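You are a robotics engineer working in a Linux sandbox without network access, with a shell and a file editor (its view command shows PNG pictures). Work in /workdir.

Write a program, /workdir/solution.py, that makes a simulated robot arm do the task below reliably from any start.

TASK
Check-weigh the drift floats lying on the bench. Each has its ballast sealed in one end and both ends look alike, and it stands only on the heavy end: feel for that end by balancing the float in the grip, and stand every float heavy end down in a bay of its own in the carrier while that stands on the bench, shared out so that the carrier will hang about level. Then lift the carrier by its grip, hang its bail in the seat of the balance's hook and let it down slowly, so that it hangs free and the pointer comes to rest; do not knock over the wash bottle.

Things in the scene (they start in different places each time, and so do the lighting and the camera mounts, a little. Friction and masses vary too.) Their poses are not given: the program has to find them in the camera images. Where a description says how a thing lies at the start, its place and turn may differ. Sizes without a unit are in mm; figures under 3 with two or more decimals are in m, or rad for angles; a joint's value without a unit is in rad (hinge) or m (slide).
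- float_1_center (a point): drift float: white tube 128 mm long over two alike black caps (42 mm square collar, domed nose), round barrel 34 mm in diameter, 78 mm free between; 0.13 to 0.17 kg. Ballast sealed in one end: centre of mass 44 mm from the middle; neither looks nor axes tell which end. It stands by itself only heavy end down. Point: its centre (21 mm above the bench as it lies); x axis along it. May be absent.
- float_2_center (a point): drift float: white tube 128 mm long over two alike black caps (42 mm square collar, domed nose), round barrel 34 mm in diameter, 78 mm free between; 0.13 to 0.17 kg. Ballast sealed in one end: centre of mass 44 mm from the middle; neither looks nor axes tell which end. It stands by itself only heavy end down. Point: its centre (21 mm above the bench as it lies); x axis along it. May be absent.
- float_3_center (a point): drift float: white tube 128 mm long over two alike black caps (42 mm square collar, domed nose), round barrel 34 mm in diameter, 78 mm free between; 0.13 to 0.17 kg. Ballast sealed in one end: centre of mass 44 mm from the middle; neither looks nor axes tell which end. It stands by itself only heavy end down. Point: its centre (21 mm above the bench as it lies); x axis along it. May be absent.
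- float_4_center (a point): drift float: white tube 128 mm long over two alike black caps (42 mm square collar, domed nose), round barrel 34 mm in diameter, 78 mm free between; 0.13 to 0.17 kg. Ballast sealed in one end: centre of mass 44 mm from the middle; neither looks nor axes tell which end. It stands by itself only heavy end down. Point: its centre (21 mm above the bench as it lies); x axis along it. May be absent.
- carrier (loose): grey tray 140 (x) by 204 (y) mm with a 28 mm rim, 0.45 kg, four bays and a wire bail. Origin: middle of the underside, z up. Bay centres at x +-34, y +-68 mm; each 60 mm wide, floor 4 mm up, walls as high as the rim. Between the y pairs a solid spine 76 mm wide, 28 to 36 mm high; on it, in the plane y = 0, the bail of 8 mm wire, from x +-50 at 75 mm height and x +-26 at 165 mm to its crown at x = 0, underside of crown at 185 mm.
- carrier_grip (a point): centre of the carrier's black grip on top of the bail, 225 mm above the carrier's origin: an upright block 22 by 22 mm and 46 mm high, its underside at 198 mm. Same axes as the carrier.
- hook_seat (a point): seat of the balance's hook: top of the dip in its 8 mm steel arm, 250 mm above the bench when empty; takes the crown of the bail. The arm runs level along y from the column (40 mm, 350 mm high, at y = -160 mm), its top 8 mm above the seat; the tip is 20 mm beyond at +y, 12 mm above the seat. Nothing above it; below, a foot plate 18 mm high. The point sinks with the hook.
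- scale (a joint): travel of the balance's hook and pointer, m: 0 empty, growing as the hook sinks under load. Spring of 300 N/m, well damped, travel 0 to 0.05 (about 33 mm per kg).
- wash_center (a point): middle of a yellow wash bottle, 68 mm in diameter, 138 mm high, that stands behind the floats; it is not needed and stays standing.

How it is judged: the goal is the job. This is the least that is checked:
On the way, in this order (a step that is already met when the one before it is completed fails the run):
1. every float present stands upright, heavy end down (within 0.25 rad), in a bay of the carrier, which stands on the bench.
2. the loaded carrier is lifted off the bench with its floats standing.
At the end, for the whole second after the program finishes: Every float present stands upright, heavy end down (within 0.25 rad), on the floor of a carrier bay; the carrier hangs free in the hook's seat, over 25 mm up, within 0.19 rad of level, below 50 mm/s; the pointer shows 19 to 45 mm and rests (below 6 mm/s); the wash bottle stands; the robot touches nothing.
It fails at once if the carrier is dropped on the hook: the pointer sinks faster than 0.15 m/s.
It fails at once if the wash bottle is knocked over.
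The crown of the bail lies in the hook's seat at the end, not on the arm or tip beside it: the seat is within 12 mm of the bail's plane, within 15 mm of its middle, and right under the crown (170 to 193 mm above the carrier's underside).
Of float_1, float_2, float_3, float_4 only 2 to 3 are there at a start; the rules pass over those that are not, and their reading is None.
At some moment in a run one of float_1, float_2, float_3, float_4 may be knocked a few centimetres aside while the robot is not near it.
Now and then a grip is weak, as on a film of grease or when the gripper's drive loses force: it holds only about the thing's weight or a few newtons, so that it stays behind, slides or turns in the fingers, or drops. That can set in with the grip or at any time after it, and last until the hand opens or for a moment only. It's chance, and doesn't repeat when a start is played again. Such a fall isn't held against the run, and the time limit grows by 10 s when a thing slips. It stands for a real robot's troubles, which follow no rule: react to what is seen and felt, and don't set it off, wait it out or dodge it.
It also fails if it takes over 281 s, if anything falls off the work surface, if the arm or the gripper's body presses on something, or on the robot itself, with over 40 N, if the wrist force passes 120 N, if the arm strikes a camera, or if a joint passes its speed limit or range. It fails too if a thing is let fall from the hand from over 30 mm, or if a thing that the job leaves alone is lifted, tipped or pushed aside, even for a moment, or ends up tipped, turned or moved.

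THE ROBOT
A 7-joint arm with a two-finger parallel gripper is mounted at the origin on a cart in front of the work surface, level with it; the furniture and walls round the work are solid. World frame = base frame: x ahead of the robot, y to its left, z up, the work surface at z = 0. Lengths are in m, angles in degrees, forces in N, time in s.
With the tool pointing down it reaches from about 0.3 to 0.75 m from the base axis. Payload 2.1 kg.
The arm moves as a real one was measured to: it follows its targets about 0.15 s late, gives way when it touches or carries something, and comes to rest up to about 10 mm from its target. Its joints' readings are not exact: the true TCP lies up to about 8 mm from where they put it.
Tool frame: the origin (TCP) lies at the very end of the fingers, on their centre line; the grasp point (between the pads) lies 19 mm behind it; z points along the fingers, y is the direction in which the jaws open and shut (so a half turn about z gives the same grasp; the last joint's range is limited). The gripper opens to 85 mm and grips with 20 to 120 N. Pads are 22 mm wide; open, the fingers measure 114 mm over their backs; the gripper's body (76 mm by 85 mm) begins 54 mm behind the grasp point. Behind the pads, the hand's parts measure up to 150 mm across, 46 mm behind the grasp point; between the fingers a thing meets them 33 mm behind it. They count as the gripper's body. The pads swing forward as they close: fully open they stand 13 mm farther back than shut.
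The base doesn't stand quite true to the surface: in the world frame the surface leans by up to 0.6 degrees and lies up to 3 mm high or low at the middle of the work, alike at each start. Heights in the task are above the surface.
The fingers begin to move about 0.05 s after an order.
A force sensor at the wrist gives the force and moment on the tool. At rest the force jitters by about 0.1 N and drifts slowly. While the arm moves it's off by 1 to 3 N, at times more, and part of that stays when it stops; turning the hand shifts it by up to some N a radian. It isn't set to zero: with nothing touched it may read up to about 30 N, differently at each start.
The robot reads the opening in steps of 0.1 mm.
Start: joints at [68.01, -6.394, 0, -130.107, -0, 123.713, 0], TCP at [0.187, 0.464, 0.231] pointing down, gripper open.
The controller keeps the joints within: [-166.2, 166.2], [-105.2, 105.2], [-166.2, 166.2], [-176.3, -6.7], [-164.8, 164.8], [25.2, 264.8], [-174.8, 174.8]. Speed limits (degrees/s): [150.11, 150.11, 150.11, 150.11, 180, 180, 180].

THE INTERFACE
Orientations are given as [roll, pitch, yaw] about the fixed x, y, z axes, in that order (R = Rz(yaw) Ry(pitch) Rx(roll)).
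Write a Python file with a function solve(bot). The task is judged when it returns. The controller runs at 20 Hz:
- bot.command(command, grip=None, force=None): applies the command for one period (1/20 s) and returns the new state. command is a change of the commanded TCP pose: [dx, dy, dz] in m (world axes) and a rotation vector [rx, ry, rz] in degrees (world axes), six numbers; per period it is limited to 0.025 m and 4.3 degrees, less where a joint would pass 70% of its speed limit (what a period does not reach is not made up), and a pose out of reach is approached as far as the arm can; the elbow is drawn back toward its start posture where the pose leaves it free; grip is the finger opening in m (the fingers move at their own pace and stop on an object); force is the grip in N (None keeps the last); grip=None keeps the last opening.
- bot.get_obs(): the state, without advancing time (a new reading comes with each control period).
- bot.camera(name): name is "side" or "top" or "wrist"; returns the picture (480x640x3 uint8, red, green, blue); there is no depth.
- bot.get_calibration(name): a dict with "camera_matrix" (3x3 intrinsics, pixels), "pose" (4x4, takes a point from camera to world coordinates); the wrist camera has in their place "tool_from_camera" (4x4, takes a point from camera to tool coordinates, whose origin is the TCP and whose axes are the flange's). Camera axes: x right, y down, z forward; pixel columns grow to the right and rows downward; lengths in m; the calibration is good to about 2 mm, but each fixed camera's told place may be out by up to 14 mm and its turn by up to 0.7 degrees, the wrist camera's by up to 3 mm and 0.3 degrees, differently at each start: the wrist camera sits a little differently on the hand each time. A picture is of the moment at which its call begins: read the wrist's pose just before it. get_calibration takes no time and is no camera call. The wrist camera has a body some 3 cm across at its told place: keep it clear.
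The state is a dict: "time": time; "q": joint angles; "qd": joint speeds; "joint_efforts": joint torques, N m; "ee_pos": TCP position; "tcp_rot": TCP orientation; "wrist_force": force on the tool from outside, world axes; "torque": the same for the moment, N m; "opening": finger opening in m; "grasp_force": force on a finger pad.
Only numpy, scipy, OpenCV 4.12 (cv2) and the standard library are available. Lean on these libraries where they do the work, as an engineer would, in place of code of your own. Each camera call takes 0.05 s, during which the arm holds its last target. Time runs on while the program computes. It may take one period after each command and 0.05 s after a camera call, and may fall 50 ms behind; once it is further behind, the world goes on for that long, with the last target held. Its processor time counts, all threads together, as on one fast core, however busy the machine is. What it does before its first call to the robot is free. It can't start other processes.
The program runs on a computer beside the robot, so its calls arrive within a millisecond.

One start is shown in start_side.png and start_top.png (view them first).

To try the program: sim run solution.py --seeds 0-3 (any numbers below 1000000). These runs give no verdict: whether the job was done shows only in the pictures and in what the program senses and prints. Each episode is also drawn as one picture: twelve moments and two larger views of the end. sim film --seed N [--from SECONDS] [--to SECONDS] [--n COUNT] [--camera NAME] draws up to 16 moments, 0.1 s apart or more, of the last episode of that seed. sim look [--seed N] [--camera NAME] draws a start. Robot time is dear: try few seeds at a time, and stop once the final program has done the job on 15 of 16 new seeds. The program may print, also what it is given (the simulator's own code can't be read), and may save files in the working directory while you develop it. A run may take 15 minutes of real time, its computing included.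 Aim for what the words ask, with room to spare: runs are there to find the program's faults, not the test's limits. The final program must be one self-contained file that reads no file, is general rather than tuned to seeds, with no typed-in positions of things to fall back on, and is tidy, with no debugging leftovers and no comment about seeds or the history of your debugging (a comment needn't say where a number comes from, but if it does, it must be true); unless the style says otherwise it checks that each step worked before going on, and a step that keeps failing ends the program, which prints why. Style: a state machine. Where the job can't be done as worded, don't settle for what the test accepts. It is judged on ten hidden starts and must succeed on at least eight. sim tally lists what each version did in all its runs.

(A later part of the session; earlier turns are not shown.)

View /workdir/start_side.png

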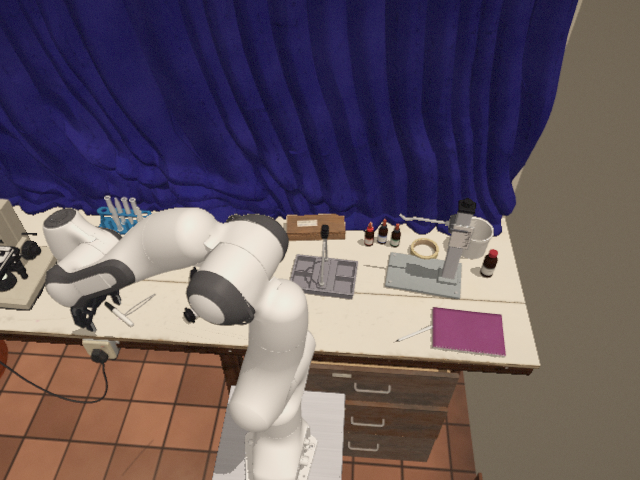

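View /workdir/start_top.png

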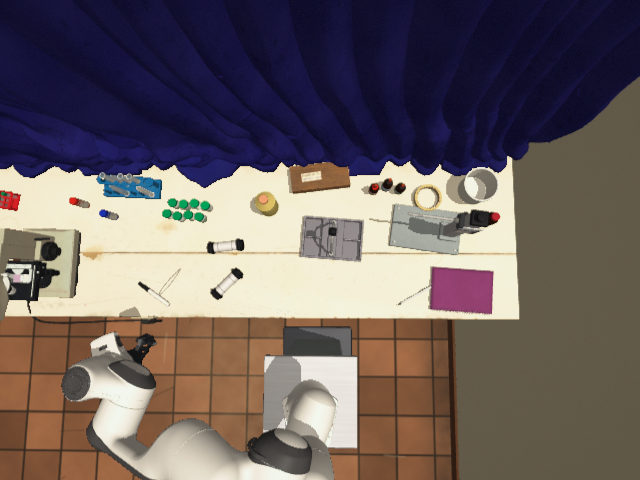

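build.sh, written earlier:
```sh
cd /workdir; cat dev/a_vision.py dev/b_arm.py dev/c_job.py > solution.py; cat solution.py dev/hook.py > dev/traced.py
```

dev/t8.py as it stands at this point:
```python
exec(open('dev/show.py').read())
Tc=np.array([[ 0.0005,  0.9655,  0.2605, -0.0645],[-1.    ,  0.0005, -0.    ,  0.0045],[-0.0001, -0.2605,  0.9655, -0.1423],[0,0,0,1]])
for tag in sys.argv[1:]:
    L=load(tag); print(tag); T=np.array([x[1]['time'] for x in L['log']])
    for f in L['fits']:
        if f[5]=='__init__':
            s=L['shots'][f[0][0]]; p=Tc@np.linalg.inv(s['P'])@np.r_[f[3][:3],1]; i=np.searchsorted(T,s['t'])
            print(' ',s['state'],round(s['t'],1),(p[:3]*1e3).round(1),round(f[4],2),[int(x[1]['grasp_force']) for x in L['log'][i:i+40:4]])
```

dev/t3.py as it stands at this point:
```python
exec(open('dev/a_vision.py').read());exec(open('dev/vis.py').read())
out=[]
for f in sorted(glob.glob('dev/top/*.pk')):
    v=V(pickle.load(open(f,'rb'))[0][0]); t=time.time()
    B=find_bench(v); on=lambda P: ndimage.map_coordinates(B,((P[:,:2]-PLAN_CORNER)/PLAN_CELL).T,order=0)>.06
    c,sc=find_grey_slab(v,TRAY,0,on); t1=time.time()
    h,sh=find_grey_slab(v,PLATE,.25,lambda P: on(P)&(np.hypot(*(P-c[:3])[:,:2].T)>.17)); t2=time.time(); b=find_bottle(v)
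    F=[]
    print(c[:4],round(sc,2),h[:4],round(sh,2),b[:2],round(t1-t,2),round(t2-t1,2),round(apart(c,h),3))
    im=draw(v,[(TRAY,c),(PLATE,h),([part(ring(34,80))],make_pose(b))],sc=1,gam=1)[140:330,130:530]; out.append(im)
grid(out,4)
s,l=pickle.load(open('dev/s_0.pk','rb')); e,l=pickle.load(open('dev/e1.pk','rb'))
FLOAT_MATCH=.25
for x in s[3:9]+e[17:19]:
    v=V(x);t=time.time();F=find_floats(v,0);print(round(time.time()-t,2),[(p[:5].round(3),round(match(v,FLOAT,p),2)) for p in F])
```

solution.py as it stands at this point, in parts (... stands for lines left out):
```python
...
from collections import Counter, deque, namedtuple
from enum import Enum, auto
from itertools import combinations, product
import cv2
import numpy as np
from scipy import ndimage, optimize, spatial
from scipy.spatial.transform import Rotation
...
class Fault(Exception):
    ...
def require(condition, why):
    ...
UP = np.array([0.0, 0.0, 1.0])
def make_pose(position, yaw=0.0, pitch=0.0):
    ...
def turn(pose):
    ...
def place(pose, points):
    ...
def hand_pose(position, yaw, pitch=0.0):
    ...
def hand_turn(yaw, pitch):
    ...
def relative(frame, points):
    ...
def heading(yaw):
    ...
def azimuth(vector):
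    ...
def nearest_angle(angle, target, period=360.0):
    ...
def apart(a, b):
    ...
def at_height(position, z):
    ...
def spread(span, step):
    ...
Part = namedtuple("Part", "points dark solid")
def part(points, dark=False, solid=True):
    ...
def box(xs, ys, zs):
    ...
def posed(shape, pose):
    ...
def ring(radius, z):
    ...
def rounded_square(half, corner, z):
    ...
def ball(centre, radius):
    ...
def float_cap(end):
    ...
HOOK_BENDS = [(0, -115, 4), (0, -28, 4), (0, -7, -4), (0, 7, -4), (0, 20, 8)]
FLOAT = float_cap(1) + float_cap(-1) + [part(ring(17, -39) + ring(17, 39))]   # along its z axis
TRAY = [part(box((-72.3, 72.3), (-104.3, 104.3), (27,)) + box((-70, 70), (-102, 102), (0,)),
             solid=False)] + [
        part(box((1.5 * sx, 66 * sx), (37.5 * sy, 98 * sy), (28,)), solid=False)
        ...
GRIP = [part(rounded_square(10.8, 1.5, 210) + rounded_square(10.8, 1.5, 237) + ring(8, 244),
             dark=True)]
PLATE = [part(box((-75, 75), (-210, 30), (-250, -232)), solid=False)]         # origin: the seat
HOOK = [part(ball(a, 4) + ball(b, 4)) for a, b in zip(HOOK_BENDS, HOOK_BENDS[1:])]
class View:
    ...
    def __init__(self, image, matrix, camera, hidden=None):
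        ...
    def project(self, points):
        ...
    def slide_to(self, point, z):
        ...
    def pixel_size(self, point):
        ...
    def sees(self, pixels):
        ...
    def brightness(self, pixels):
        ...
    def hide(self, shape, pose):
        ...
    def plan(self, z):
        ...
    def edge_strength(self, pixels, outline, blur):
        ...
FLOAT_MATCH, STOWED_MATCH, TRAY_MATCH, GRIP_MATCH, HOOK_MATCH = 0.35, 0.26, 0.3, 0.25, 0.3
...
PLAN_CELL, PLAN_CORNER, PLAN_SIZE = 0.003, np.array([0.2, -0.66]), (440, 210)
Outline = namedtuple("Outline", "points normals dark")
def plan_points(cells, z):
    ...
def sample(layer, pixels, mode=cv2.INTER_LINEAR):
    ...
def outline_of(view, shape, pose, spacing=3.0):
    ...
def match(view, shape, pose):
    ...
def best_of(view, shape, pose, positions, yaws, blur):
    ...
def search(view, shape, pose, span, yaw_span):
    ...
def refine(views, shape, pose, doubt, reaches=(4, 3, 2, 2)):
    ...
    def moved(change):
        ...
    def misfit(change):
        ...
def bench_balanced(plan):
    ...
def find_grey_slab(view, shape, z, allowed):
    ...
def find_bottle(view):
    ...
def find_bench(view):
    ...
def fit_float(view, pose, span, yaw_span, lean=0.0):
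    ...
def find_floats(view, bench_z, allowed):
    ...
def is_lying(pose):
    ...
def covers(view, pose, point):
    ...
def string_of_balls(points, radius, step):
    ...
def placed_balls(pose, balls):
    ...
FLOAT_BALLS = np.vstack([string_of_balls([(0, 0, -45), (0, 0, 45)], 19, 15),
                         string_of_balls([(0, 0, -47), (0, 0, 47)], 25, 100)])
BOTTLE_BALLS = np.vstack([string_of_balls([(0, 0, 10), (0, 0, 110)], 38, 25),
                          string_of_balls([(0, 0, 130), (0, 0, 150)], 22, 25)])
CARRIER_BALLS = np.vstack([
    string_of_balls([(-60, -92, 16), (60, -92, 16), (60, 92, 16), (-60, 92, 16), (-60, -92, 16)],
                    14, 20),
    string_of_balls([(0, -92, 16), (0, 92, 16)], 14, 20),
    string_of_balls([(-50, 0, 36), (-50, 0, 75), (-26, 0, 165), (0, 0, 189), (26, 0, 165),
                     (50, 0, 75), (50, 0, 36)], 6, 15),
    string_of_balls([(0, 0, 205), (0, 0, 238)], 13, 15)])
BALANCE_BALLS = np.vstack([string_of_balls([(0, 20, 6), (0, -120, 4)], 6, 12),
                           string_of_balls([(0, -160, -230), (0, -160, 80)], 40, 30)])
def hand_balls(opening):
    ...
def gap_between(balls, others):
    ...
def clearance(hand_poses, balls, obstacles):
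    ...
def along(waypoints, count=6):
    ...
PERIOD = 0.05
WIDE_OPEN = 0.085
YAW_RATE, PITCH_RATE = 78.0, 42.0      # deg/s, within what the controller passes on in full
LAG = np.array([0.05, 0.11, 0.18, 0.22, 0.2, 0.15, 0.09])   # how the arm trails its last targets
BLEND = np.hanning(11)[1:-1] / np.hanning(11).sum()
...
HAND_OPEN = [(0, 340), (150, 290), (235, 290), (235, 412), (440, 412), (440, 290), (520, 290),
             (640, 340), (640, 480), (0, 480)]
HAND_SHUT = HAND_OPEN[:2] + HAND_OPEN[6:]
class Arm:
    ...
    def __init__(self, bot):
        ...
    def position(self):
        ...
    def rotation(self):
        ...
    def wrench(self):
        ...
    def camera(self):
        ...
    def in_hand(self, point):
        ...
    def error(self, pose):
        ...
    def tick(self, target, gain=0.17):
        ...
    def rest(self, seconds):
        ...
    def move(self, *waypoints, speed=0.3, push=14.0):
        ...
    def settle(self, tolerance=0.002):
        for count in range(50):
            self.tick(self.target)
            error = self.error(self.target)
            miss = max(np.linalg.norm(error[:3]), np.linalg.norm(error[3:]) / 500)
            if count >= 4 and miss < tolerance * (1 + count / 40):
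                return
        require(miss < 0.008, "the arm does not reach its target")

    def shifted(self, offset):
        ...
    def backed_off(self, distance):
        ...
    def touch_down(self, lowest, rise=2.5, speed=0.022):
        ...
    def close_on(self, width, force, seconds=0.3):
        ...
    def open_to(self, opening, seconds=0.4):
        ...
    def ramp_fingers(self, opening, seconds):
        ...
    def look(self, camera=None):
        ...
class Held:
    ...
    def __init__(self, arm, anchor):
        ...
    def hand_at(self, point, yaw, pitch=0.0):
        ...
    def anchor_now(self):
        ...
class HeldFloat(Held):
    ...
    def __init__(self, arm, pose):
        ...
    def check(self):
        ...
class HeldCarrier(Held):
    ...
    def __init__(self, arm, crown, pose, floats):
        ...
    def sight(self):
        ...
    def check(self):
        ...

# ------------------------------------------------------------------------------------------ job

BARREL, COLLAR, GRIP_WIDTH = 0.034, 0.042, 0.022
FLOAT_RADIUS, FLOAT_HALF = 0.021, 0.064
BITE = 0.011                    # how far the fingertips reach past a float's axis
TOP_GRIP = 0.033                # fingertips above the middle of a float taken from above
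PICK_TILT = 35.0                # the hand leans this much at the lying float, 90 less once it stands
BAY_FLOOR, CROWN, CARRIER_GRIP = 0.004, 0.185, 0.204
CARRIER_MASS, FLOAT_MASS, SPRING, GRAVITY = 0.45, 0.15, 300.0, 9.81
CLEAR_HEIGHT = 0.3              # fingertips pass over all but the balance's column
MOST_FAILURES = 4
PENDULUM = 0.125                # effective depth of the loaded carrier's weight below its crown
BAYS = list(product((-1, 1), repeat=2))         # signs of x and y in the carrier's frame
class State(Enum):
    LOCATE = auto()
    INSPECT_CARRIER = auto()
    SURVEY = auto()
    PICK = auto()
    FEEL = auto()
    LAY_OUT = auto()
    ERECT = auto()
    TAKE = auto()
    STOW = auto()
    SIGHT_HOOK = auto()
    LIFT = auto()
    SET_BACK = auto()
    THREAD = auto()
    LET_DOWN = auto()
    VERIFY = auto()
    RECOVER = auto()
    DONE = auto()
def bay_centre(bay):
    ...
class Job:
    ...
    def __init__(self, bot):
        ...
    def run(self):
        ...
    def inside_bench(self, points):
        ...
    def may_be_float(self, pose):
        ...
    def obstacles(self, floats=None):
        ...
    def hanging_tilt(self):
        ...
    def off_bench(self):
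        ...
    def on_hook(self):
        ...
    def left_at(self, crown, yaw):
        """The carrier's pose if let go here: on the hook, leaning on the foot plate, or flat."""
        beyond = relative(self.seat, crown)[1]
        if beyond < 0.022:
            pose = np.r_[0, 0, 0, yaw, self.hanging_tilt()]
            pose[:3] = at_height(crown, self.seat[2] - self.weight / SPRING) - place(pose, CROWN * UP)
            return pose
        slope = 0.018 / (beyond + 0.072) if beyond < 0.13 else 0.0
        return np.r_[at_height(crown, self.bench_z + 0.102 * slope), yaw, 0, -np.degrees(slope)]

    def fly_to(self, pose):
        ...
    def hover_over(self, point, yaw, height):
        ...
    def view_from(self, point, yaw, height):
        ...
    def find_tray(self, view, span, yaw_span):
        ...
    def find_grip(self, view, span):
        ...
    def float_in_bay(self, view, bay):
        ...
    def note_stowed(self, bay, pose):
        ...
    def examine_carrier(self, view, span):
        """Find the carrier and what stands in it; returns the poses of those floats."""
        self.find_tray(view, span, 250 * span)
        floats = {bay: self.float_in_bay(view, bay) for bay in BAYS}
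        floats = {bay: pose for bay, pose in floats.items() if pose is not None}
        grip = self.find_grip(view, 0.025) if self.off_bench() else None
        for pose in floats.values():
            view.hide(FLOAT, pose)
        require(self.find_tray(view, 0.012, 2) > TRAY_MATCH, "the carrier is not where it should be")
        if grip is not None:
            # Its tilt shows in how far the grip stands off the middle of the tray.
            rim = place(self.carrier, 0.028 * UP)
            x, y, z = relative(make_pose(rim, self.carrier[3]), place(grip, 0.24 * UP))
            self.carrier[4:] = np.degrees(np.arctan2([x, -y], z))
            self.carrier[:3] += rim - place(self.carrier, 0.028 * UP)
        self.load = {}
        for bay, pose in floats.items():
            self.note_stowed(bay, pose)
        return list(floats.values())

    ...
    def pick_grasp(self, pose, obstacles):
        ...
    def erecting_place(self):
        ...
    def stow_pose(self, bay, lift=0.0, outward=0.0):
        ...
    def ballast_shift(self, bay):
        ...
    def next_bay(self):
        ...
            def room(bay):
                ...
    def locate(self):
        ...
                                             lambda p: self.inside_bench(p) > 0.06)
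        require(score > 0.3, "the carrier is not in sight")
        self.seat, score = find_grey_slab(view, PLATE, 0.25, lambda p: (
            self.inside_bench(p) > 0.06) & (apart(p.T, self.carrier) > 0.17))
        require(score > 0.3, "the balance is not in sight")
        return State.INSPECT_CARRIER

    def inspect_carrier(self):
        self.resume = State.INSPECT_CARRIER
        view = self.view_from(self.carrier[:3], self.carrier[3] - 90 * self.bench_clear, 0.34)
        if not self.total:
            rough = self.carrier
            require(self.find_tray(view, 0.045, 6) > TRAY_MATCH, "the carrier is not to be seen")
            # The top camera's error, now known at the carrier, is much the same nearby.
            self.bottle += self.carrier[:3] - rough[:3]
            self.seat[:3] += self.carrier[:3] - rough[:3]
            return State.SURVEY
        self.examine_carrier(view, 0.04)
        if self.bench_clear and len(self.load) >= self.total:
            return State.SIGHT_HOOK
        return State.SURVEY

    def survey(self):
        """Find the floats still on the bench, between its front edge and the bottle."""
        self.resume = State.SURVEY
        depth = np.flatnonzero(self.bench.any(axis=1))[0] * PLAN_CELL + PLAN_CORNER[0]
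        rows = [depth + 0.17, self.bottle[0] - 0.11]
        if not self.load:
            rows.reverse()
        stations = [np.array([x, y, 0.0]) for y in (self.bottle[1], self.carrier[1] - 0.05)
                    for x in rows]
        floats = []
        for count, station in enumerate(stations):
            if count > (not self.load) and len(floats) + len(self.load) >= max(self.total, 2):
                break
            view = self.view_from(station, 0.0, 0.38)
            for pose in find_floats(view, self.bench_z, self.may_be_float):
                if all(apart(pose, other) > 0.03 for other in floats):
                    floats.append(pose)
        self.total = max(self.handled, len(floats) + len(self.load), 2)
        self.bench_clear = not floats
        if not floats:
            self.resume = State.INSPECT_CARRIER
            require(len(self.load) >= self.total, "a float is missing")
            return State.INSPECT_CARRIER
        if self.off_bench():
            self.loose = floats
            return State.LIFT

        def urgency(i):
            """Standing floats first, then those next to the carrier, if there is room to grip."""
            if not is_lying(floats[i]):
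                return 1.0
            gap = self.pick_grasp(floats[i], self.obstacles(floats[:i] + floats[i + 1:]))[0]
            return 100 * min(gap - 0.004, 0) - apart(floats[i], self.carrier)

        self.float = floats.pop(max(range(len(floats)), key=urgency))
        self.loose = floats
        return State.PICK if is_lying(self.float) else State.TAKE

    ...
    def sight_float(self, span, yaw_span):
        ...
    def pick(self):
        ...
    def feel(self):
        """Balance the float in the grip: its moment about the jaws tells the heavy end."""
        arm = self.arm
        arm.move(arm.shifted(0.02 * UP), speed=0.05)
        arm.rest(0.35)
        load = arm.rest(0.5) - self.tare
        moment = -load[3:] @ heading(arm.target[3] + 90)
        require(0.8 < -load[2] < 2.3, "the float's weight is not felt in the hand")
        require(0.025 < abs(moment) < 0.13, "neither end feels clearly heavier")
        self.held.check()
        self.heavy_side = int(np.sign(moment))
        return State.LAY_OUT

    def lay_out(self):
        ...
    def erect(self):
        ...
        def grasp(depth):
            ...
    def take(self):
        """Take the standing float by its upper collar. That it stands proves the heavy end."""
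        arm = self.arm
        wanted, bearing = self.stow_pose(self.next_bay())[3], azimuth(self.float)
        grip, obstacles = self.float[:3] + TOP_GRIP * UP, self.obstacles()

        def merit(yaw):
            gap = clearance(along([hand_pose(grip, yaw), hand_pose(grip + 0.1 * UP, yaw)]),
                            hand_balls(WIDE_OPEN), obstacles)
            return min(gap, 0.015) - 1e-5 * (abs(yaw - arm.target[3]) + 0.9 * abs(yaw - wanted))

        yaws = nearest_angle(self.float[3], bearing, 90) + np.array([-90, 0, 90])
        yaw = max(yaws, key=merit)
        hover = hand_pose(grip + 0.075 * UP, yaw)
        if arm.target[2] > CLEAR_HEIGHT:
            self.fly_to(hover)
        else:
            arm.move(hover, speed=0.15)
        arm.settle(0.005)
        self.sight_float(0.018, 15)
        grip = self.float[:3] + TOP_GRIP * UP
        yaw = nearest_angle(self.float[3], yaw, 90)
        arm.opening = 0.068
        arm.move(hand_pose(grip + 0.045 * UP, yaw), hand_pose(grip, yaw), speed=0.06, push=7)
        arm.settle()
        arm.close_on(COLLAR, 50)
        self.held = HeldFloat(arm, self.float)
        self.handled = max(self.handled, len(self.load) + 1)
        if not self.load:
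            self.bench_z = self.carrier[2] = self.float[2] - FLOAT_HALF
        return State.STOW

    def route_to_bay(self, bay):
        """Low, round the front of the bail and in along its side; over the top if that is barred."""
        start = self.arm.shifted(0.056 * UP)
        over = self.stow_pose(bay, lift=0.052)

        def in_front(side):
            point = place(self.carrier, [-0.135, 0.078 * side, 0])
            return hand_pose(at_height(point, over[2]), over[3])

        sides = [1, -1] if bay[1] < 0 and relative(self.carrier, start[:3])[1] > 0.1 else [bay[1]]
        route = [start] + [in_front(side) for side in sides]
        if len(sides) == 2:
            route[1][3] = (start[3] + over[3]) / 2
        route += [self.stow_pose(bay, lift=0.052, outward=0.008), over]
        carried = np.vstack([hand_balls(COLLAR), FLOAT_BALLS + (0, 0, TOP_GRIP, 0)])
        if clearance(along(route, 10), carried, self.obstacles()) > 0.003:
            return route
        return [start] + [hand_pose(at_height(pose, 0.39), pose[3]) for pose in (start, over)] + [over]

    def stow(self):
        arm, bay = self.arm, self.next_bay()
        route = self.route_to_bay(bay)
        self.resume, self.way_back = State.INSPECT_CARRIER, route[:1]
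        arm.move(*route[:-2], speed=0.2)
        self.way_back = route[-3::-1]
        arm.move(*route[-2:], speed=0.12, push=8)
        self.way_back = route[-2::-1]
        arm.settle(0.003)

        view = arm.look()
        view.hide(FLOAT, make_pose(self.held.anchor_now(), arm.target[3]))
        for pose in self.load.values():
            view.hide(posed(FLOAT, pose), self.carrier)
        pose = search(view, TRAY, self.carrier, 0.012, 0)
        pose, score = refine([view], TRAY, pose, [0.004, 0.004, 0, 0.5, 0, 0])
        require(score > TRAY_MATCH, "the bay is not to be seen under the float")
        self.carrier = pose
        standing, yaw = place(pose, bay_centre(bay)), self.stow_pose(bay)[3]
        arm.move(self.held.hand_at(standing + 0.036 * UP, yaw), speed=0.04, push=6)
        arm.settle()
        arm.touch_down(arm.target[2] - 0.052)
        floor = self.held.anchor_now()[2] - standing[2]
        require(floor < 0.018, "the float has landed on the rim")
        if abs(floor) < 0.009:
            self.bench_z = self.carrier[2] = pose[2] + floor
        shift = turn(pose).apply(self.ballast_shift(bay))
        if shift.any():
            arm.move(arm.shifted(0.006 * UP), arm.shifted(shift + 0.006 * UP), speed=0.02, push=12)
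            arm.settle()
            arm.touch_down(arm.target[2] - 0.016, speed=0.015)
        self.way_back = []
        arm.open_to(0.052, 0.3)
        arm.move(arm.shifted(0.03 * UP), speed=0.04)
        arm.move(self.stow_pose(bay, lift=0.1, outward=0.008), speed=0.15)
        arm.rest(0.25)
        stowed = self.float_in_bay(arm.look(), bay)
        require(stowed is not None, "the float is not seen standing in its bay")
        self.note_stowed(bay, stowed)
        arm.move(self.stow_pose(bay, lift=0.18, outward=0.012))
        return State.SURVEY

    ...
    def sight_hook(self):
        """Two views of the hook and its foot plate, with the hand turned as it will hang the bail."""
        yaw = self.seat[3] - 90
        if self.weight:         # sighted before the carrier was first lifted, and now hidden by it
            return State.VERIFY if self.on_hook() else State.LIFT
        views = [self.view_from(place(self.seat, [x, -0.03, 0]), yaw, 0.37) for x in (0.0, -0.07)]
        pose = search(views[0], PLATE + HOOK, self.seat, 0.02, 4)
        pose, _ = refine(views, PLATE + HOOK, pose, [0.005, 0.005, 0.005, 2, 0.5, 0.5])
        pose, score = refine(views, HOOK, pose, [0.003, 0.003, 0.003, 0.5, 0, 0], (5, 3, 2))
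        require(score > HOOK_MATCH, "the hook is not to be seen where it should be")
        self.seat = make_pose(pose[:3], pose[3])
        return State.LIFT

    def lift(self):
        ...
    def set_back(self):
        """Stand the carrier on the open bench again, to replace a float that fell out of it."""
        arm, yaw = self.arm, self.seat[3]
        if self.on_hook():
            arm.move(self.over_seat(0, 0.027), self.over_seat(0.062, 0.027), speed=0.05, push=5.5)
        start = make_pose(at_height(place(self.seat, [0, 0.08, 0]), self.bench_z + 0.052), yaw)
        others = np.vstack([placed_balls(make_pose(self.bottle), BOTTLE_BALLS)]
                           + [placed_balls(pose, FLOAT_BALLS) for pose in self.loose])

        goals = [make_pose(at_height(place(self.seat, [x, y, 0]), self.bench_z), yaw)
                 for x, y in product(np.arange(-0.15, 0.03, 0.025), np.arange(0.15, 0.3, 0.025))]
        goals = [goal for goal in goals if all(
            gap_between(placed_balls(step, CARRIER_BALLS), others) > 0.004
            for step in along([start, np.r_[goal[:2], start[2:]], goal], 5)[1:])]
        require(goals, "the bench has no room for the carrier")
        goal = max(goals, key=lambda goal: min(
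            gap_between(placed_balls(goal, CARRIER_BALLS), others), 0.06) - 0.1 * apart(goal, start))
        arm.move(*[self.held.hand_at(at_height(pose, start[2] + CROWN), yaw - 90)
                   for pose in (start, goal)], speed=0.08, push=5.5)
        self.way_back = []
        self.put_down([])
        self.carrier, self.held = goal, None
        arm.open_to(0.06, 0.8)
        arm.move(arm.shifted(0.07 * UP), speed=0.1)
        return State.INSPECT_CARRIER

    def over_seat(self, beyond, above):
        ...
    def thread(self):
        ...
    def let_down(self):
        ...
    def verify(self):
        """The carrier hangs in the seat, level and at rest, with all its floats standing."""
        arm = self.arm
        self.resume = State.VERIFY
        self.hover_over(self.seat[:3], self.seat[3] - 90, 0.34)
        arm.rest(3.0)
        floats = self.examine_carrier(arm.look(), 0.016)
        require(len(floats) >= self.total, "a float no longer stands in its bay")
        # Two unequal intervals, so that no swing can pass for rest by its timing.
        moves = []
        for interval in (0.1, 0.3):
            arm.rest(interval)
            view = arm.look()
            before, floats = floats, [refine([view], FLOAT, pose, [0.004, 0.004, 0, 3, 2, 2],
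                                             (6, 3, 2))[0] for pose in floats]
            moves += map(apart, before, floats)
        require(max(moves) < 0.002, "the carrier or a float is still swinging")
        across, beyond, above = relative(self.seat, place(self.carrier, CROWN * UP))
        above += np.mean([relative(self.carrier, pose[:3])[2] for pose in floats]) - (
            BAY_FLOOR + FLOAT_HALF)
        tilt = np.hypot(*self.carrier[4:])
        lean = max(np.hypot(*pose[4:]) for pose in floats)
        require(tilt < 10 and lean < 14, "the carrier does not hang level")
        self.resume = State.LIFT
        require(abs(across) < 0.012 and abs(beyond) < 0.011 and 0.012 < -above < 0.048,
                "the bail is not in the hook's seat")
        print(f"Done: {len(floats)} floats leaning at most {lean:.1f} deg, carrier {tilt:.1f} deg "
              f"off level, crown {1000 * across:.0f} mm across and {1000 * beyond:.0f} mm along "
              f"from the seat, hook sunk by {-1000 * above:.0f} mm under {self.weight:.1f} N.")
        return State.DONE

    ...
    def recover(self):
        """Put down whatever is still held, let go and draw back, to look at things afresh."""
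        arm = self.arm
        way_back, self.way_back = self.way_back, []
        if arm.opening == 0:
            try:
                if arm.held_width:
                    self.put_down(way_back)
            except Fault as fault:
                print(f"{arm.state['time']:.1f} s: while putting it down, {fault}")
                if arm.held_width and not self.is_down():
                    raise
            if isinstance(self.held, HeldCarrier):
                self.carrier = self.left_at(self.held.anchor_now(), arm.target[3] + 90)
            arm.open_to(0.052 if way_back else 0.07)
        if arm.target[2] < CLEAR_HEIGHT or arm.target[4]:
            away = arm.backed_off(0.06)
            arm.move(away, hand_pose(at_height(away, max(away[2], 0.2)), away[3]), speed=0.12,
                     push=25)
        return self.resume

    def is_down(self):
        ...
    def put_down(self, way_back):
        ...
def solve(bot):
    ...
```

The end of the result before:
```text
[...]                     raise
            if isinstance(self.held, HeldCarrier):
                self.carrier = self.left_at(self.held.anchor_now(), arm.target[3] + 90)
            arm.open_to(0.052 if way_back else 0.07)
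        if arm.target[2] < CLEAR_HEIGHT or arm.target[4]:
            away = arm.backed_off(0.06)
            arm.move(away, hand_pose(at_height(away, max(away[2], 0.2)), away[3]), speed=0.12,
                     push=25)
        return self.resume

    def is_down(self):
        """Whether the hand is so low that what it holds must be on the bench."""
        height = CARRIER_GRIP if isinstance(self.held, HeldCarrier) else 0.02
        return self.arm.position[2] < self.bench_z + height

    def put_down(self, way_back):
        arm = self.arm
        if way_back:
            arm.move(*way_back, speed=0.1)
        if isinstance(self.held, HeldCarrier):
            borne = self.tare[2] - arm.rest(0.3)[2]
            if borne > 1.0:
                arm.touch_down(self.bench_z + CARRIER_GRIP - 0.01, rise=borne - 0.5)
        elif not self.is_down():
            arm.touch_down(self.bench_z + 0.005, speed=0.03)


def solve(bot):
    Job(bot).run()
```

```bash
cd /workdir; python3 - <<'E'
exec(open('dev/ed.py').read())
edit('dev/b_arm.py',
('''        for count in range(50):
            self.tick(self.target)
''','''        before = self.wrench[:3]
        for count in range(50):
            self.tick(self.target)
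            require(np.linalg.norm(self.wrench[:3] - before) < 14, "the hand presses on something")
'''))
edit('dev/c_job.py',
("# the hand leans this much at the lying float, 90 less once it stands","# the hand's lean at a lying float; 90 less once that stands"),
('''            pose[:3] = at_height(crown, self.seat[2] - self.weight / SPRING) - place(pose, CROWN * UP)
''','''            sunk = at_height(crown, self.seat[2] - self.weight / SPRING)
            pose[:3] = sunk - place(pose, CROWN * UP)
'''),
('"the carrier is not where it should be"','"the carrier is not to be seen"'),
('"""Low, round the front of the bail and in along its side; over the top if that is barred."""','"""Low, round the front of the bail and in along its side; if barred, over the top."""'),
('''        return [start] + [hand_pose(at_height(pose, 0.39), pose[3]) for pose in (start, over)] + [over]
''','''        return [start, *[hand_pose(at_height(pose, 0.39), pose[3]) for pose in (start, over)], over]
'''),
('''    def stow(self):
''','''    def stow(self):
        """Carry the float to its bay, sight the bay from above, and stand the float in it."""
'''),
('''    def inspect_carrier(self):
''','''    def inspect_carrier(self):
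        """Place the carrier with the wrist camera, and see which bays are filled."""
'''),
('''        arm.move(*route[:-2], speed=0.2)
''','''        arm.move(*route[:-2], speed=0.2)
        self.held.check()
'''),
('"""Two views of the hook and its foot plate, with the hand turned as it will hang the bail."""','"""Two views of the hook and foot plate, with the hand turned as it will hang the bail."""'),
('''FLOAT_BALLS) for pose in self.loose])

''','''FLOAT_BALLS) for pose in self.loose])
'''),
('''        goal = max(goals, key=lambda goal: min(
            gap_between(placed_balls(goal, CARRIER_BALLS), others), 0.06) - 0.1 * apart(goal, start))
''','''        goal = max(goals, key=lambda pose: -0.1 * apart(pose, start)
                   + min(gap_between(placed_balls(pose, CARRIER_BALLS), others), 0.06))
'''),
('''        self.resume = State.VERIFY
''','''        self.resume = State.INSPECT_CARRIER
'''),
('''arm.target[3] + 90)
            arm.open_to(0.052 if way_back else 0.07)
''','''arm.target[3] + 90)
            arm.open_to(0.052 if way_back else 0.07)
        self.held = None
'''),
("        depth = np.flatnonzero","        front = np.flatnonzero"),("rows = [depth + 0.17","rows = [front + 0.17"),
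("        if not self.load:\n            rows.reverse()","        if not self.load:           # the first survey takes both rows, the later ones what it needs\n            rows.reverse()"),
)
E
sh dev/build.sh; awk 'length>100{print FILENAME": "FNR}' solution.py; cat > dev/t12.py <<'E'
exec(open('dev/show.py').read())
rng=np.random.default_rng(0)
class FB:
    def __init__(s,sh): s.sh=sh
    def get_obs(s): return s.sh['o']
    def get_calibration(s,n): return dict(camera_matrix=s.sh['K'],pose=s.sh['P'])
    def camera(s,n): return s.sh['img']
R=dict(pick=[],bottle=[],erect=[],hook=[],high=0,n=0,noroom=0)
for f in sorted(glob.glob('dev/top/*.pk')):
    sh=pickle.load(open(f,'rb'))[0][0]; J=Job(FB(sh)); J.locate(); v=V(sh)
    F0=find_floats(v,0,J.may_be_float); print(len(F0),end=' ')
    for trial in range(4):
        F=[p.copy() for p in F0]
        for p in F: p[2]=.021
        if trial and F:
            for _ in range(20):
                k=rng.integers(len(F)); q=F[k]+np.r_[.055*heading(rng.uniform(0,360)),rng.uniform(-20,20),0,0]; J.load={}
                if gap_between(placed_balls(q,FLOAT_BALLS),J.obstacles(F[:k]+F[k+1:]))>-.002: F[k]=q;break
        J.load={};J.total=len(F)
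        while F:
            g=[J.pick_grasp(F[i],J.obstacles(F[:i]+F[i+1:])) for i in range(len(F))]
            i=max(range(len(F)),key=lambda i:100*min(g[i][0]-.004,0)-apart(F[i],J.carrier)); p=F.pop(i); J.loose=F; R['pick'].append(g[i][0])
            low=hand_pose(p[:3]-BITE*UP,g[i][1]); R['bottle'].append(clearance(along([low,low+[0,0,.2,0,0]]),hand_balls(g[i][2]),placed_balls(make_pose(J.bottle),BOTTLE_BALLS)))
            J.arm.target=low; J.heavy_side=rng.choice([-1,1]); R['n']+=1
            try: spot,yaw=J.erecting_place()
            except Fault: R['noroom']+=1; break
            R['erect'].append(gap_between(placed_balls(make_pose(spot+.021*UP,yaw,90),FLOAT_BALLS),J.obstacles()))
            bay=J.next_bay(); w=J.stow_pose(bay)[3]; J.arm.target=hand_pose(spot+.097*UP,nearest_angle(yaw,w,90))
            r=J.route_to_bay(bay); R['high']+=r[1][2]>.3
            R['hook'].append(clearance([J.stow_pose(bay,outward=.006)],hand_balls(.052),placed_balls(J.seat,BALANCE_BALLS))); J.load[bay]=make_pose(bay_centre(bay))
print()
for k,v in R.items(): print(k,(np.sort(v)[:12]*1e3).round() if isinstance(v,list) else v)
E
time python3 dev/t12.py
```

```text
3 3 3 3 4 4 3 4 3 2 3 4 3 4 4 3 3 4 4 3 4 5 
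Traceback (most recent call last):
  File "/workdir/dev/t12.py", line 28, in <module>
    bay=J.next_bay(); w=J.stow_pose(bay)[3]; J.arm.target=hand_pose(spot+.097*UP,nearest_angle(yaw,w,90))
  File "<string>", line 950, in next_bay
StopIteration

real	0m39.331s
user	0m39.417s
sys	0m0.520s
```

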